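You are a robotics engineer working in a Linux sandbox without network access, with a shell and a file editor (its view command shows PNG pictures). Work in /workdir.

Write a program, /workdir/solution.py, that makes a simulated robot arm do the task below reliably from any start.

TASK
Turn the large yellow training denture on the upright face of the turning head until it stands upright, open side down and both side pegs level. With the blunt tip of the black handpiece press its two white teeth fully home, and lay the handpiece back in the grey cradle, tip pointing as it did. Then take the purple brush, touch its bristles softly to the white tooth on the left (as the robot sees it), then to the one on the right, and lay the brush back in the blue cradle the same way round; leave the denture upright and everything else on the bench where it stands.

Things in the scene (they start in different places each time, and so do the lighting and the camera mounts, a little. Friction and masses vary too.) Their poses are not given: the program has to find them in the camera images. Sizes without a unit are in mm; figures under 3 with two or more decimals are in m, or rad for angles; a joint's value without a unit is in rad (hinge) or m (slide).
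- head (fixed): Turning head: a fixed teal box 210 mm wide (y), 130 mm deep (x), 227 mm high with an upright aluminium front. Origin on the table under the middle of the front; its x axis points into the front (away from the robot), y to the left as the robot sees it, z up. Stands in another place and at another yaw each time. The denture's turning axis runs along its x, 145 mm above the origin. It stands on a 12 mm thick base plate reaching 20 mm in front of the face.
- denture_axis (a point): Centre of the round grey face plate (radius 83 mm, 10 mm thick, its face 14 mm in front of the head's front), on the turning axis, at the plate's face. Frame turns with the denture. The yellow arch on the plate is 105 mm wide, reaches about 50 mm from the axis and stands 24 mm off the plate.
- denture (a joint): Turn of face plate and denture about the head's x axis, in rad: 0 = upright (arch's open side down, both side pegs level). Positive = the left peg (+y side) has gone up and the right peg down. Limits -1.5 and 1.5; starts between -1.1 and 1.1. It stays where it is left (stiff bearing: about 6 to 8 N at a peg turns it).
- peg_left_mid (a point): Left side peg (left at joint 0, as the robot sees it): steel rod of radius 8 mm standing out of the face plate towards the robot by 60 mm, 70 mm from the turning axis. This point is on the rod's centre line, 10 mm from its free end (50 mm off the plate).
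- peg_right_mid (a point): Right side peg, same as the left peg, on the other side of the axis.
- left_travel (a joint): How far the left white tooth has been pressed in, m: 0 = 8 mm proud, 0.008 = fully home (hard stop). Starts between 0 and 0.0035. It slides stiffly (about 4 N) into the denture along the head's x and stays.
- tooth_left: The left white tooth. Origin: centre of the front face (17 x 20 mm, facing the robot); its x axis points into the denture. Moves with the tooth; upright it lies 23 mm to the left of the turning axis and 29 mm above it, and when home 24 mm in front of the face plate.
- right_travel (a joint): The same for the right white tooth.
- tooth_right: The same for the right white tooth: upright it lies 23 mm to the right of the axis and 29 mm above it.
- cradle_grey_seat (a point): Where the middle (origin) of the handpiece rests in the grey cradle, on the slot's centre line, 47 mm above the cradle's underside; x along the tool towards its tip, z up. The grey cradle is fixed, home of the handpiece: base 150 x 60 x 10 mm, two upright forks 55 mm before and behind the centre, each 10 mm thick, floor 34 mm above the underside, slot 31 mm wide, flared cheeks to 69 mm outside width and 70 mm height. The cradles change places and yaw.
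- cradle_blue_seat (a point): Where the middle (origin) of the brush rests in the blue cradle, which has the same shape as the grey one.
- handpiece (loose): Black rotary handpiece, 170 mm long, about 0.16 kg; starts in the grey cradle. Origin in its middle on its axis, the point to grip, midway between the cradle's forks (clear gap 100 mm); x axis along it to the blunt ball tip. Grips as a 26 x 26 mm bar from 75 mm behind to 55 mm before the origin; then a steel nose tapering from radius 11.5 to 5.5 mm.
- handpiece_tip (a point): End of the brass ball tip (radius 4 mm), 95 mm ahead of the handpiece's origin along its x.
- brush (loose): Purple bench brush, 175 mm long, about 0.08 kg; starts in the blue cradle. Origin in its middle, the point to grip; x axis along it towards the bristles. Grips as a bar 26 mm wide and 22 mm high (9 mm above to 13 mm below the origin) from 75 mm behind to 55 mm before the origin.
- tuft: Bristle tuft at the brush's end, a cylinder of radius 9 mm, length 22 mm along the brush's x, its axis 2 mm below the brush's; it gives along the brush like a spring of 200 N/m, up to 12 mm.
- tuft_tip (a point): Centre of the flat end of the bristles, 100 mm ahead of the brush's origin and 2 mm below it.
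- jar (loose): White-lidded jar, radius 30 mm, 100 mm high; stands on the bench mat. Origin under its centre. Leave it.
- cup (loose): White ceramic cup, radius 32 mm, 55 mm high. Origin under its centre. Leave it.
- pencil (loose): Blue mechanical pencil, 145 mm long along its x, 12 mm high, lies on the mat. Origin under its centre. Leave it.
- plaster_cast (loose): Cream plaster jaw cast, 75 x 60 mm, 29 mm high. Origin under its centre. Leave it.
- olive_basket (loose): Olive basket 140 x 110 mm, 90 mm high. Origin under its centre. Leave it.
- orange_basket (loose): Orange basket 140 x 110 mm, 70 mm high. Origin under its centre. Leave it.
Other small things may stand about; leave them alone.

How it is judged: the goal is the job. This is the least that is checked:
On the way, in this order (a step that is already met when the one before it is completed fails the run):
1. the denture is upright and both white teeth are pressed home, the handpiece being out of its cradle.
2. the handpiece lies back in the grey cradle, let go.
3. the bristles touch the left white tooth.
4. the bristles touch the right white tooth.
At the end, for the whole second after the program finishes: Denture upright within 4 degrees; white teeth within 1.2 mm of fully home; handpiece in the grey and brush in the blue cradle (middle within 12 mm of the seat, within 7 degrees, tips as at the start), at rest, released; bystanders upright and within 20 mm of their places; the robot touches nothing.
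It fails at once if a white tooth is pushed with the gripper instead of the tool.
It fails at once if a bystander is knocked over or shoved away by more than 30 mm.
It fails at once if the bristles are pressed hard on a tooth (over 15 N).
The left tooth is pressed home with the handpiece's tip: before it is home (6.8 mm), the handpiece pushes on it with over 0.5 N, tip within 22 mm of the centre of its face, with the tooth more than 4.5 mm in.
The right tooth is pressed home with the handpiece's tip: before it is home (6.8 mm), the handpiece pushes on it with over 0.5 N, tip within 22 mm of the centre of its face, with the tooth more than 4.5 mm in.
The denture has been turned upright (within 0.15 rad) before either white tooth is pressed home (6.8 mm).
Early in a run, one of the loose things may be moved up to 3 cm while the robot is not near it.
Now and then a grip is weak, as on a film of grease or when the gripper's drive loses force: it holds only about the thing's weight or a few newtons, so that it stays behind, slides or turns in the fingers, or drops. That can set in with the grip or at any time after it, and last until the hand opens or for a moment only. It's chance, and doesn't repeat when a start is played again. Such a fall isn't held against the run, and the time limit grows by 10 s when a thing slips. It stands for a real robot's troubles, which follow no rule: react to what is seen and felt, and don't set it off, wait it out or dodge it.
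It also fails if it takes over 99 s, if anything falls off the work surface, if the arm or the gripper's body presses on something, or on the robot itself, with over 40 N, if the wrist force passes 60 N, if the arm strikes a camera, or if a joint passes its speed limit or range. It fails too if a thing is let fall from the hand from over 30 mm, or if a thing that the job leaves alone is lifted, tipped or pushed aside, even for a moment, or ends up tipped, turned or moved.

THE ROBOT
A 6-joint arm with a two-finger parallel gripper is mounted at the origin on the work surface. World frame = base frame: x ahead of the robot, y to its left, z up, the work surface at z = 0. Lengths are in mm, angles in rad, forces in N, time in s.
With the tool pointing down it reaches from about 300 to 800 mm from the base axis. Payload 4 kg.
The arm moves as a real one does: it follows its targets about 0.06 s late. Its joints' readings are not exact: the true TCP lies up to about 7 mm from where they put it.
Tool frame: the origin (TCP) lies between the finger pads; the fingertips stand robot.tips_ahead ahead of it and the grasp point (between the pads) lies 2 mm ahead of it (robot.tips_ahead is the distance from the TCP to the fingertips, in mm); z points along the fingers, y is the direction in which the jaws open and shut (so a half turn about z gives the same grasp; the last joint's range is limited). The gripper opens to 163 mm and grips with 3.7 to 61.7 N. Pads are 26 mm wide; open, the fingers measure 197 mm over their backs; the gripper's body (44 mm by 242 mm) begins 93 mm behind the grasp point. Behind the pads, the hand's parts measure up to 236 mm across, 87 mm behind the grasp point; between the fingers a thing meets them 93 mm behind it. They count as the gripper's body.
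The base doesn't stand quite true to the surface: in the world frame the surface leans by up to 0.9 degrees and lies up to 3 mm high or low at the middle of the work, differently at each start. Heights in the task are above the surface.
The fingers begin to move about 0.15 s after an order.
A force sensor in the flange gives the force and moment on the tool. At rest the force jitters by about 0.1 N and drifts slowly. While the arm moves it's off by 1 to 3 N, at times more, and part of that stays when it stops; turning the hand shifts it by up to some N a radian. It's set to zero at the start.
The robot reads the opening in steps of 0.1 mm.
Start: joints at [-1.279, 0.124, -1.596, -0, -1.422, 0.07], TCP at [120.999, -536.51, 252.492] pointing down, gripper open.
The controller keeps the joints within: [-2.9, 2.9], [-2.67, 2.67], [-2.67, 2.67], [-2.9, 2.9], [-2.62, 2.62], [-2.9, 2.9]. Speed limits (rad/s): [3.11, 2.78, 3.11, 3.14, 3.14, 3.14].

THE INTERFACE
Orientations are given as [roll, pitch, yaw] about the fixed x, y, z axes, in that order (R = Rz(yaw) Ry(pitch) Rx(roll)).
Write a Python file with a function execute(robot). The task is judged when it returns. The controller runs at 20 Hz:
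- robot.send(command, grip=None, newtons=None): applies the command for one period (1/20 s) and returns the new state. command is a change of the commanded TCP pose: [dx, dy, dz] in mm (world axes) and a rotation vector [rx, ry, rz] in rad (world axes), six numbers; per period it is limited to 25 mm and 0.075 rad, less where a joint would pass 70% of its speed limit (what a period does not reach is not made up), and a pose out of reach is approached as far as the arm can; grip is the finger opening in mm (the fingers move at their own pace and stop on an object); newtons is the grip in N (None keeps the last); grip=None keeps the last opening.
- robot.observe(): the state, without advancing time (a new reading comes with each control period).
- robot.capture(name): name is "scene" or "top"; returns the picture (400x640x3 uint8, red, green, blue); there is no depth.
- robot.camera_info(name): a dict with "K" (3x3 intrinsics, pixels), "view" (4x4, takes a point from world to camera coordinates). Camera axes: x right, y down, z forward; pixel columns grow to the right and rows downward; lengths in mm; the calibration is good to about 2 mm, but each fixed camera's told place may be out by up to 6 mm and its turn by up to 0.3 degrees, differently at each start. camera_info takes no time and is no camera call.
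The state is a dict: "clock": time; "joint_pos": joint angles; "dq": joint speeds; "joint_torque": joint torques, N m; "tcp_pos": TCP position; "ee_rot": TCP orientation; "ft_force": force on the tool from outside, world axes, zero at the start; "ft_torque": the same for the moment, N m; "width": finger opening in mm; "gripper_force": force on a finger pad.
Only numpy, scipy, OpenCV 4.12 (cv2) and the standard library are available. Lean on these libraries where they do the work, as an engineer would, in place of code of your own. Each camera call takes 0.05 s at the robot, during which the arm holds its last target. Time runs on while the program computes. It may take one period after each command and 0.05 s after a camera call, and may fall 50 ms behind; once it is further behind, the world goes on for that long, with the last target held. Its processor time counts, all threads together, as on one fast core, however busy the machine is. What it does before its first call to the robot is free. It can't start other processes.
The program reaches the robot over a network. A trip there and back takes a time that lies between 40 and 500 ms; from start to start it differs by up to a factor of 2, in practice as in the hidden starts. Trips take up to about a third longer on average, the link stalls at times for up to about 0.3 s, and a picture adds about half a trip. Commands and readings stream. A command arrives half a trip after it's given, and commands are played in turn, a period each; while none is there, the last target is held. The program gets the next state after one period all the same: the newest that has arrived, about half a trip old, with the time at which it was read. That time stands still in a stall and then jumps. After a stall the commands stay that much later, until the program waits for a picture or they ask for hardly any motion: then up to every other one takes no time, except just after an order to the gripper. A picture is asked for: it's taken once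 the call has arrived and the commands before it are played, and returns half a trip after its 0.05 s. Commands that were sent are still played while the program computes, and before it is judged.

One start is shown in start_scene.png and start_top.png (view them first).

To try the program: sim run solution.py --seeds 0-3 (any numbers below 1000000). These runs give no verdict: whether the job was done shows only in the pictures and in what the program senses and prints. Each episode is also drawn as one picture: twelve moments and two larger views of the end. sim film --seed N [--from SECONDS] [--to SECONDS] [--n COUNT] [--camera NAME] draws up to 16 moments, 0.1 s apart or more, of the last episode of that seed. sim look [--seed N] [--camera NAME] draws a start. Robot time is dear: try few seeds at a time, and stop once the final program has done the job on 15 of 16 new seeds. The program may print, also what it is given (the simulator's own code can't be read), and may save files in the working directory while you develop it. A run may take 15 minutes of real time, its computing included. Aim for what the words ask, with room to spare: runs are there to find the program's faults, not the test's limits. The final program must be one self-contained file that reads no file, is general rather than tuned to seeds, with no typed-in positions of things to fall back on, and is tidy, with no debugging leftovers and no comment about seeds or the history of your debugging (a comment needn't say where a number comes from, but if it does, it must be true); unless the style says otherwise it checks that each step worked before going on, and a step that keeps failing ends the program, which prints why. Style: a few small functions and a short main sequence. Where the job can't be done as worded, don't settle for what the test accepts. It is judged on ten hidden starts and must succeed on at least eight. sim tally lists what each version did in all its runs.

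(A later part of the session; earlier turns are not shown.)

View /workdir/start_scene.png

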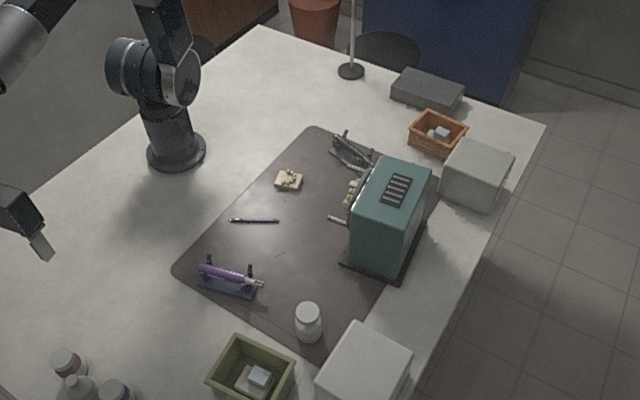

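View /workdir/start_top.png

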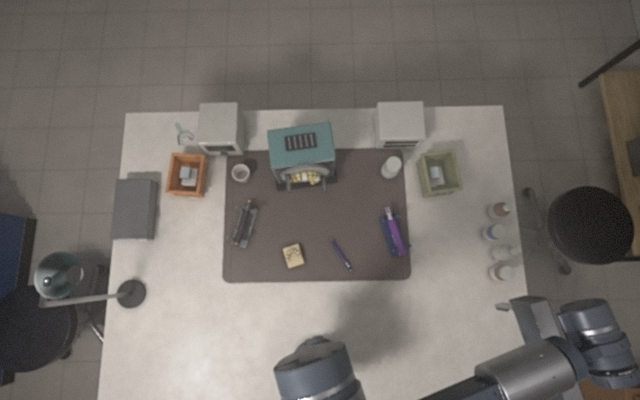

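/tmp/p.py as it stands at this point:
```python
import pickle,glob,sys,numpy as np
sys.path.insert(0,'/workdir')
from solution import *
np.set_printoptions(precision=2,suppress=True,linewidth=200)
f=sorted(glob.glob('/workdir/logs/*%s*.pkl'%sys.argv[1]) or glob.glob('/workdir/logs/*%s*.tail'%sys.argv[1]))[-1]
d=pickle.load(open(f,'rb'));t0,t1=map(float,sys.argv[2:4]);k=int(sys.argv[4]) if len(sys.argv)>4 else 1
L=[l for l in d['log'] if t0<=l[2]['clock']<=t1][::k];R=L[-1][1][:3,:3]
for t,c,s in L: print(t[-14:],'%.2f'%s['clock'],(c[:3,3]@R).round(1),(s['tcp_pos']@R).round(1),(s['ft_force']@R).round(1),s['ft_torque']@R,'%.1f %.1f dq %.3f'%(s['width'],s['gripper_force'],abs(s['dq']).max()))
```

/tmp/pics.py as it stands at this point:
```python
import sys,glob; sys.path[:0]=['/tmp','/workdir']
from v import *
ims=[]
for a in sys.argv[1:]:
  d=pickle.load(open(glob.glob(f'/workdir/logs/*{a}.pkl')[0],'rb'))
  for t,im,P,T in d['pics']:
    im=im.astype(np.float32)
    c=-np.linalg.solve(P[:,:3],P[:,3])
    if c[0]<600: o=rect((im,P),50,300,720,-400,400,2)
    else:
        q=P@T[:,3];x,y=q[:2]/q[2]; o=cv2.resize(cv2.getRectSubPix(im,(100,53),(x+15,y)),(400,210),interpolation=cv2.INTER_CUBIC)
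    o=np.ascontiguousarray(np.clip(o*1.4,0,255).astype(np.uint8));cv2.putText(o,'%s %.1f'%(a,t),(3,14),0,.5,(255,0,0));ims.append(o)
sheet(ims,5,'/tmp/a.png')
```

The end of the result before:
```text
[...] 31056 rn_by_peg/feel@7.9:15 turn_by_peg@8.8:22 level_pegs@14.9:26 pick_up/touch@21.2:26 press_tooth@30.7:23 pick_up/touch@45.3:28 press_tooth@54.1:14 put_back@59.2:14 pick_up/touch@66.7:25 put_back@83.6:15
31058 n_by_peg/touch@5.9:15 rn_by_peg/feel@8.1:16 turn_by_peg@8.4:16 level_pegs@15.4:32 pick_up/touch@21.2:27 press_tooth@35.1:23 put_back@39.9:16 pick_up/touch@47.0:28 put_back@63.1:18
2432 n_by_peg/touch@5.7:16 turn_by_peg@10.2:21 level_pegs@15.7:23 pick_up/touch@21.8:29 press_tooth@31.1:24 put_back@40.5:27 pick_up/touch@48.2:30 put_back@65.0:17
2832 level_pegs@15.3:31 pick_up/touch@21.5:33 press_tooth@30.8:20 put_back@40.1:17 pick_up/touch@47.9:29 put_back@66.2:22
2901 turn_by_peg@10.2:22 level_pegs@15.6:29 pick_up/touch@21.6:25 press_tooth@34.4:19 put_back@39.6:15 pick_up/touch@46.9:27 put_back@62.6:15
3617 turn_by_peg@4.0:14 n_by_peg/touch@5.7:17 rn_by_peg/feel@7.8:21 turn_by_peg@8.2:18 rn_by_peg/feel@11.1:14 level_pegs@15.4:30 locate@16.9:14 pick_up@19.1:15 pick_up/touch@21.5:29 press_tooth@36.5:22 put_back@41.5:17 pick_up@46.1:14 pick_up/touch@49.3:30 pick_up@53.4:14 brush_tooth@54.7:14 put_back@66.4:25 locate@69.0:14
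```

```bash
cd /workdir; python3 /tmp/p.py 31056 29.9 31.8 1; python3 /tmp/p.py 31053 8 12.6 2 | cut -c1-150; python3 /tmp/pics.py 31053 31056 3617
```

View /tmp/a.png

```text
press_tooth 29.93 [481.9  86.2 169.2] [477.6  85.8 169.8] [-1.7  1.1 -1.6] [-0.07  0.78  0.03] 25.9 35.0 dq 0.031
press_tooth 29.98 [482.5  86.2 169.2] [478.2  85.8 169.8] [-1.3  1.  -2. ] [-0.05  0.8   0.02] 25.9 35.0 dq 0.032
press_tooth 30.02 [483.   86.2 169.2] [478.8  85.8 169.8] [-1.8  1.  -2.1] [-0.06  0.79  0.02] 25.9 35.0 dq 0.031
press_tooth 30.07 [483.6  86.2 169.2] [479.4  85.8 169.8] [-1.9  1.2 -1.9] [-0.06  0.81  0.03] 25.9 35.0 dq 0.031
press_tooth 30.12 [484.1  86.2 169.2] [479.9  85.8 169.9] [-1.8  1.  -2. ] [-0.04  0.83  0.05] 25.9 35.0 dq 0.031
press_tooth 30.18 [484.7  86.1 169.2] [480.5  85.8 169.9] [-1.6  1.1 -2.1] [-0.05  0.85  0.03] 25.9 35.0 dq 0.033
press_tooth 30.23 [485.2  86.1 169.2] [481.1  85.8 169.9] [-1.7  0.5 -2.6] [-0.03  0.84  0.04] 25.9 35.0 dq 0.030
press_tooth 30.27 [485.8  86.1 169.2] [481.6  85.8 169.9] [-1.8  1.  -2.2] [-0.05  0.84  0.03] 25.9 35.0 dq 0.031
press_tooth 30.32 [486.3  86.1 169.2] [482.   85.8 169.8] [-7.2  1.2 -1.6] [-0.03  1.93  0.06] 25.9 35.0 dq 0.030
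press_tooth 30.38 [486.9  86.1 169.2] [482.2  85.7 169.6] [-9.8  2.1  0.3] [0.04 2.25 0.09] 25.9 35.0 dq 0.029
press_tooth 30.43 [480.7  86.2 169.2] [482.3  85.7 169.4] [-12.6   2.2   1.5] [0.09 2.63 0.12] 25.9 35.0 dq 0.029
press_tooth 30.48 [480.7  86.2 169.2] [482.3  85.7 169.3] [-14.3   2.1   2.2] [0.04 2.96 0.09] 25.9 35.0 dq 0.028
press_tooth 30.52 [480.7  86.2 169.2] [482.4  85.7 169.2] [-16.8   1.9   2.8] [0.04 3.37 0.07] 25.9 35.0 dq 0.029
press_tooth 30.57 [480.7  86.2 169.2] [482.4  85.6 169.1] [-18.6   1.8   2.2] [0.07 3.75 0.09] 25.9 35.0 dq 0.030
press_tooth 30.62 [480.7  86.2 169.2] [482.5  85.6 168.9] [-20.1   2.7   3.4] [0.14 4.1  0.13] 25.9 35.0 dq 0.030
press_tooth 30.68 [480.7  86.2 169.2] [482.6  85.7 168.7] [-21.7   3.1   3. ] [0.17 4.39 0.14] 25.9 35.0 dq 0.029
press_tooth 30.73 [480.7  86.2 169.2] [482.7  85.7 168.5] [-22.6   2.7   3.1] [0.18 4.55 0.15] 25.9 35.0 dq 0.018
press_tooth 30.77 [480.3  86.2 169.2] [482.4  85.6 168.7] [-5.8  3.2  0.5] [0.32 1.62 0.23] 25.9 35.0 dq 0.104
press_tooth 30.82 [478.4  86.2 169.2] [482.1  85.5 169.2] [-1.6  1.4 -3.9] [-0.07  0.88  0.02] 25.9 35.0 dq 0.119
press_tooth 30.88 [482.1  85.5 169.2] [482.   85.5 170.1] [-0.5  1.7 -3.5] [-0.02  0.64  0.07] 25.9 35.0 dq 0.059
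press_tooth 30.93 [482.1  85.5 169.2] [482.   85.5 170.8] [-2.1  1.3 -3. ] [-0.01  1.04  0.06] 25.9 35.0 dq 0.011
press_tooth 30.98 [482.1  85.5 169.2] [482.1  85.5 170.8] [-1.9  1.2 -2.4] [0.07 0.89 0.07] 25.9 35.0 dq 0.008
press_tooth 31.02 [482.1  85.5 169.2] [481.8  85.4 170.7] [ 2.3  1.1 -2.1] [-0.02  0.03  0.06] 25.9 35.0 dq 0.051
press_tooth 31.07 [482.1  85.5 169.2] [481.7  85.4 170.5] [ 2.6  1.3 -1.9] [-0.02  0.01  0.05] 25.9 35.0 dq 0.017
press_tooth 31.12 [482.1  85.5 169.2] [481.9  85.4 170.2] [ 0.6  1.2 -1.4] [-0.03  0.3   0.04] 25.9 35.0 dq 0.032
press_tooth 31.17 [482.1  85.5 169.2] [481.9  85.4 169.8] [ 0.7  1.3 -1.6] [-0.02  0.27  0.07] 25.9 35.0 dq 0.018
press_tooth 31.23 [482.1  85.5 169.2] [481.8  85.4 169.5] [ 1.2  1.7 -1.8] [-0.03  0.16  0.04] 25.9 35.0 dq 0.002
press_tooth 31.27 [482.1  85.5 169.2] [481.9  85.3 169.5] [ 1.3  1.8 -1.6] [0.06 0.25 0.09] 25.9 35.0 dq 0.007
put_back 31.32 [481.9  85.5 169.2] [481.9  85.2 169.5] [ 0.8  1.9 -1.7] [0.07 0.34 0.1 ] 25.9 35.0 dq 0.004
put_back 31.38 [480.4  85.5 169.1] [481.9  85.2 169.5] [ 1.1  2.  -1.6] [0.07 0.36 0.11] 25.9 35.0 dq 0.003
put_back 31.43 [477.   85.5 168.8] [481.9  85.1 169.5] [ 0.3  2.1 -2.1] [0.06 0.41 0.11] 25.9 35.0 dq 0.003
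put_back 31.48 [471.7  85.5 168.4] [481.9  85.1 169.6] [ 0.2  2.1 -2.7] [0.03 0.46 0.08] 25.9 35.0 dq 0.018
put_back 31.52 [464.8  85.5 167.9] [481.3  84.8 170. ] [ 3.7  1.4 -2.2] [-0.01 -0.11  0.06] 25.9 35.0 dq 0.107
put_back 31.57 [456.9  85.5 167.3] [478.   84.6 169.8] [ 4.3  1.  -2.3] [-0.03 -0.15  0.04] 25.9 35.0 dq 0.260
put_back 31.62 [448.7  85.5 166.7] [471.8  84.5 169.1] [ 3.7  0.9 -2.8] [-0.02 -0.1   0.08] 25.9 35.0 dq 0.402
put_back 31.68 [441.2  85.6 166.1] [463.7  84.3 168.2] [ 4.3  1.1 -1.8] [-0.01 -0.05  0.06] 25.9 35.0 dq 0.476
put_back 31.73 [434.9  85.9 165.6] [454.7  84.3 167.5] [ 2.7  1.2 -2.3] [-0.01  0.03  0.06] 25.9 35.0 dq 0.491
put_back 31.77 [430.6  87.3 165.1] [446.1  84.2 167.2] [ 2.7  1.1 -1.5] [-0.01  0.08  0.06] 25.9 35.0 dq 0.476
rn_by_peg/feel 8.04 [552.4  -1.3 200.9] [552.7  -1.7 202.1] [-0.8 -2.2  0.1] [ 0.   -0.    0.04] 21.6 0.0 dq 0.001
rn_by_peg/feel 8.14 [552.4  -1.3 200.9] [552.7  -1.6 202.1] [-1.4  5.3  2.2] [1.59 0.04 0.06] 19.7 3.7 dq 0.002
rn_by_peg/feel 8.24 [552.4  -1.3 200.9] [552.7  -1.6 202.1] [-1.1  5.   2.6] [1.57 0.03 0.04] 19.8 3.7 dq 0.002
turn_by_peg 8.34 [552.4  -0.6 200.9] [552.7  -1.6 202.1] [-1.2  5.1  2.4] [1.56 0.03 0.06] 19.8 3.7 dq 0.002
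turn_by_peg 8.44 [552.4   0.3 200.9] [552.7  -1.6 202.1] [-1.2  4.9  2.7] [1.56 0.03 0.05] 19.8 3.7 dq 0.001
turn_by_peg 8.54 [552.4   0.3 200.9] [552.7  -1.6 202.1] [-1.4  4.9  2.2] [1.57 0.1  0.07] 19.8 3.7 dq 0.008
turn_by_peg 8.64 [552.4   0.3 200.9] [552.7  -1.6 202.1] [-1.7  5.2  2.6] [1.56 0.12 0.05] 19.8 3.7 dq 0.001
turn_by_peg 8.74 [552.4   0.3 200.9] [552.6  -1.4 202.1] [-7.  27.2 23. ] [6.35 0.98 0.17] 17.8 14.7 dq 0.057
turn_by_peg 8.84 [552.4   0.7 200.7] [552.7  -0.9 202.5] [5.  5.1 2.8] [ 1.67 -1.3   0.07] 15.8 14.0 dq 0.001
turn_by_peg 8.94 [552.4   1.8 199.9] [552.7  -0.9 202.5] [4.7 4.9 2.6] [ 1.66 -1.23  0.07] 15.8 14.0 dq 0.007
turn_by_peg 9.03 [552.4   3.6 198.5] [552.7  -0.8 202.5] [ 3.1 -0.4  3.4] [ 0.57 -0.85  0.08] 15.8 14.0 dq 0.020
turn_by_peg 9.14 [552.4   6.  196.6] [552.7  -0.6 202.4] [ 0.1 -4.6  9.1] [-0.26 -0.26  0.08] 15.8 14.0 dq 0.032
turn_by_peg 9.24 [552.4   8.9 194.1] [552.7   0.7 201.5] [-0.5 -8.   9.3] [-1.29 -0.09  0.04] 15.8 14.0 dq 0.046
turn_by_peg 9.34 [552.4  12.  190.9] [552.7   2.8 199.8] [-0.7 -9.2  7.7] [-1.54 -0.08  0.  ] 15.8 14.0 dq 0.052
turn_by_peg 9.44 [552.4  15.3 187.2] [552.7   5.9 197. ] [-1.4 -8.3  8.6] [-1.25  0.02  0.01] 15.8 14.0 dq 0.059
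turn_by_peg 9.53 [552.4  18.5 182.9] [552.8   9.  193.9] [-2.1 -7.5  8.9] [-0.96  0.12  0.01] 15.8 14.0 dq 0.070
turn_by_peg 9.64 [552.4  21.5 178.3] [552.8  12.7 189.6] [-2.7 -5.2 11. ] [-0.57  0.21  0.04] 15.8 14.0 dq 0.080
turn_by_peg 9.74 [552.4  24.1 173.3] [552.8  16.1 185.2] [-3.2 -2.4 11.3] [-0.06  0.33  0.03] 15.8 14.0 dq 0.090
turn_by_peg 9.84 [552.4  26.3 168.2] [552.8  19.2 180.4] [-3.6  0.3 12.3] [0.6  0.48 0.05] 15.8 14.0 dq 0.094
turn_by_peg 9.94 [552.4  28.  163.1] [552.9  22.  175.4] [-4.9  4.7 13.6] [1.39 0.63 0.06] 15.8 14.0 dq 0.098
turn_by_peg 10.04 [552.4  29.3 158.3] [552.9  24.5 170.2] [-4.7  6.5 11.4] [1.65 0.59 0.07] 15.8 14.0 dq 0.100
turn_by_peg 10.14 [552.4  30.1 154. ] [552.9  26.5 165.2] [-4.   8.2 13.4] [2.17 0.56 0.08] 15.8 14.0 dq 0.094
turn_by_peg 10.24 [552.4  30.6 150.2] [552.9  28.  160.5] [-4.  10.6 12.2] [2.62 0.55 0.1 ] 15.8 14.0 dq 0.087
turn_by_peg 10.34 [552.4  30.9 147.1] [552.9  29.2 156.3] [-3.9 12.2 11. ] [3.05 0.51 0.09] 15.8 14.0 dq 0.076
turn_by_peg 10.44 [552.4  31.  144.8] [552.9  29.9 152.8] [-3.7 14.2 10.7] [3.4  0.47 0.11] 15.8 14.0 dq 0.061
turn_by_peg 10.54 [552.4  31.  143.5] [552.9  30.4 150. ] [-3.6 15.9 10.1] [3.69 0.4  0.12] 15.8 14.0 dq 0.045
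turn_by_peg 10.64 [552.4  31.  143. ] [552.9  30.7 148.1] [-3.4 16.3  9.7] [3.86 0.37 0.11] 15.8 14.0 dq 0.027
turn_by_peg 10.74 [552.4  31.  143. ] [552.9  30.9 147.2] [-3.5 17.   9. ] [3.93 0.34 0.12] 15.8 14.0 dq 0.008
turn_by_peg 10.84 [552.4  31.  143. ] [552.9  30.9 147.1] [-3.3 16.5  9. ] [3.88 0.37 0.12] 15.8 14.0 dq 0.001
turn_by_peg 10.94 [552.4  31.  143. ] [552.9  30.7 147.1] [ 0.7 -2.3  5.2] [ 0.47 -0.19  0.08] 16.5 2.1 dq 0.033
turn_by_peg 11.04 [552.4  31.  143. ] [552.9  30.7 147. ] [-0.8  4.8  6.5] [ 1.55 -0.12  0.05] 16.5 3.7 dq 0.001
turn_by_peg 11.14 [552.4  31.  143. ] [552.7  30.1 146.7] [-1.1 -3.4  0.2] [ 0.   -0.03  0.03] 21.8 0.0 dq 0.026
turn_by_peg 11.24 [552.4  31.  143. ] [552.   29.9 145.3] [-0.8 -2.4 -0. ] [ 0.02 -0.01  0.03] 33.8 0.0 dq 0.017
rn_by_peg/feel 11.33 [552.4  31.  143. ] [552.   29.9 144.4] [-0.8 -2.9 -0.2] [ 0.02 -0.01  0.04] 35.6 0.0 dq 0.014
rn_by_peg/feel 11.44 [552.4  31.  143. ] [552.   29.9 143.8] [-1.  -2.9 -0. ] [ 0.04 -0.    0.04] 35.9 0.0 dq 0.004
rn_by_peg/feel 11.53 [552.4  31.  143. ] [552.1  29.9 143.7] [-0.8 -3.  -0.1] [ 0.05 -0.01  0.03] 35.9 0.0 dq 0.003
rn_by_peg/feel 11.64 [552.4  31.  143. ] [552.2  29.9 143.7] [-1.2 -2.9  0. ] [ 0.04 -0.02  0.03] 35.7 0.0 dq 0.002
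rn_by_peg/feel 11.74 [552.4  31.  143. ] [552.2  29.8 143.6] [-1.1 -2.7  0.1] [ 0.04 -0.01  0.03] 22.4 0.0 dq 0.001
rn_by_peg/feel 11.84 [552.4  31.  143. ] [552.2  30.2 143.6] [-2.2  4.9  0.9] [1.5  0.1  0.06] 17.5 3.7 dq 0.007
rn_by_peg/feel 11.94 [552.4  31.  143. ] [552.3  30.4 143.6] [-2.2  4.5  0.5] [1.47 0.16 0.08] 17.0 3.7 dq 0.001
rn_by_peg/feel 12.04 [552.4  31.  143. ] [552.2  30.5 143.6] [-2.   4.8  0.8] [1.46 0.15 0.08] 17.0 3.7 dq 0.002
turn_by_peg 12.13 [552.4  31.  143. ] [552.2  30.5 143.6] [-2.3  4.6  0.3] [1.46 0.15 0.06] 17.0 3.7 dq 0.001
turn_by_peg 12.24 [552.4  31.  143. ] [552.2  30.5 143.6] [-2.3  4.5  0.3] [1.46 0.16 0.07] 17.0 3.7 dq 0.001
turn_by_peg 12.34 [552.4  31.  143. ] [552.2  30.4 143.6] [-1.2 -0.3  0.1] [0.51 0.03 0.06] 17.2 1.3 dq 0.008
turn_by_peg 12.44 [552.4  31.  143. ] [552.2  30.4 143.6] [-1.5 -3.  -0.4] [ 0.02 -0.01  0.06] 30.6 0.0 dq 0.001
turn_by_peg 12.54 [552.4  31.  143. ] [552.2  30.4 143.6] [-1.4 -2.9 -0.4] [0.04 0.01 0.04] 42.2 0.0 dq 0.002
```

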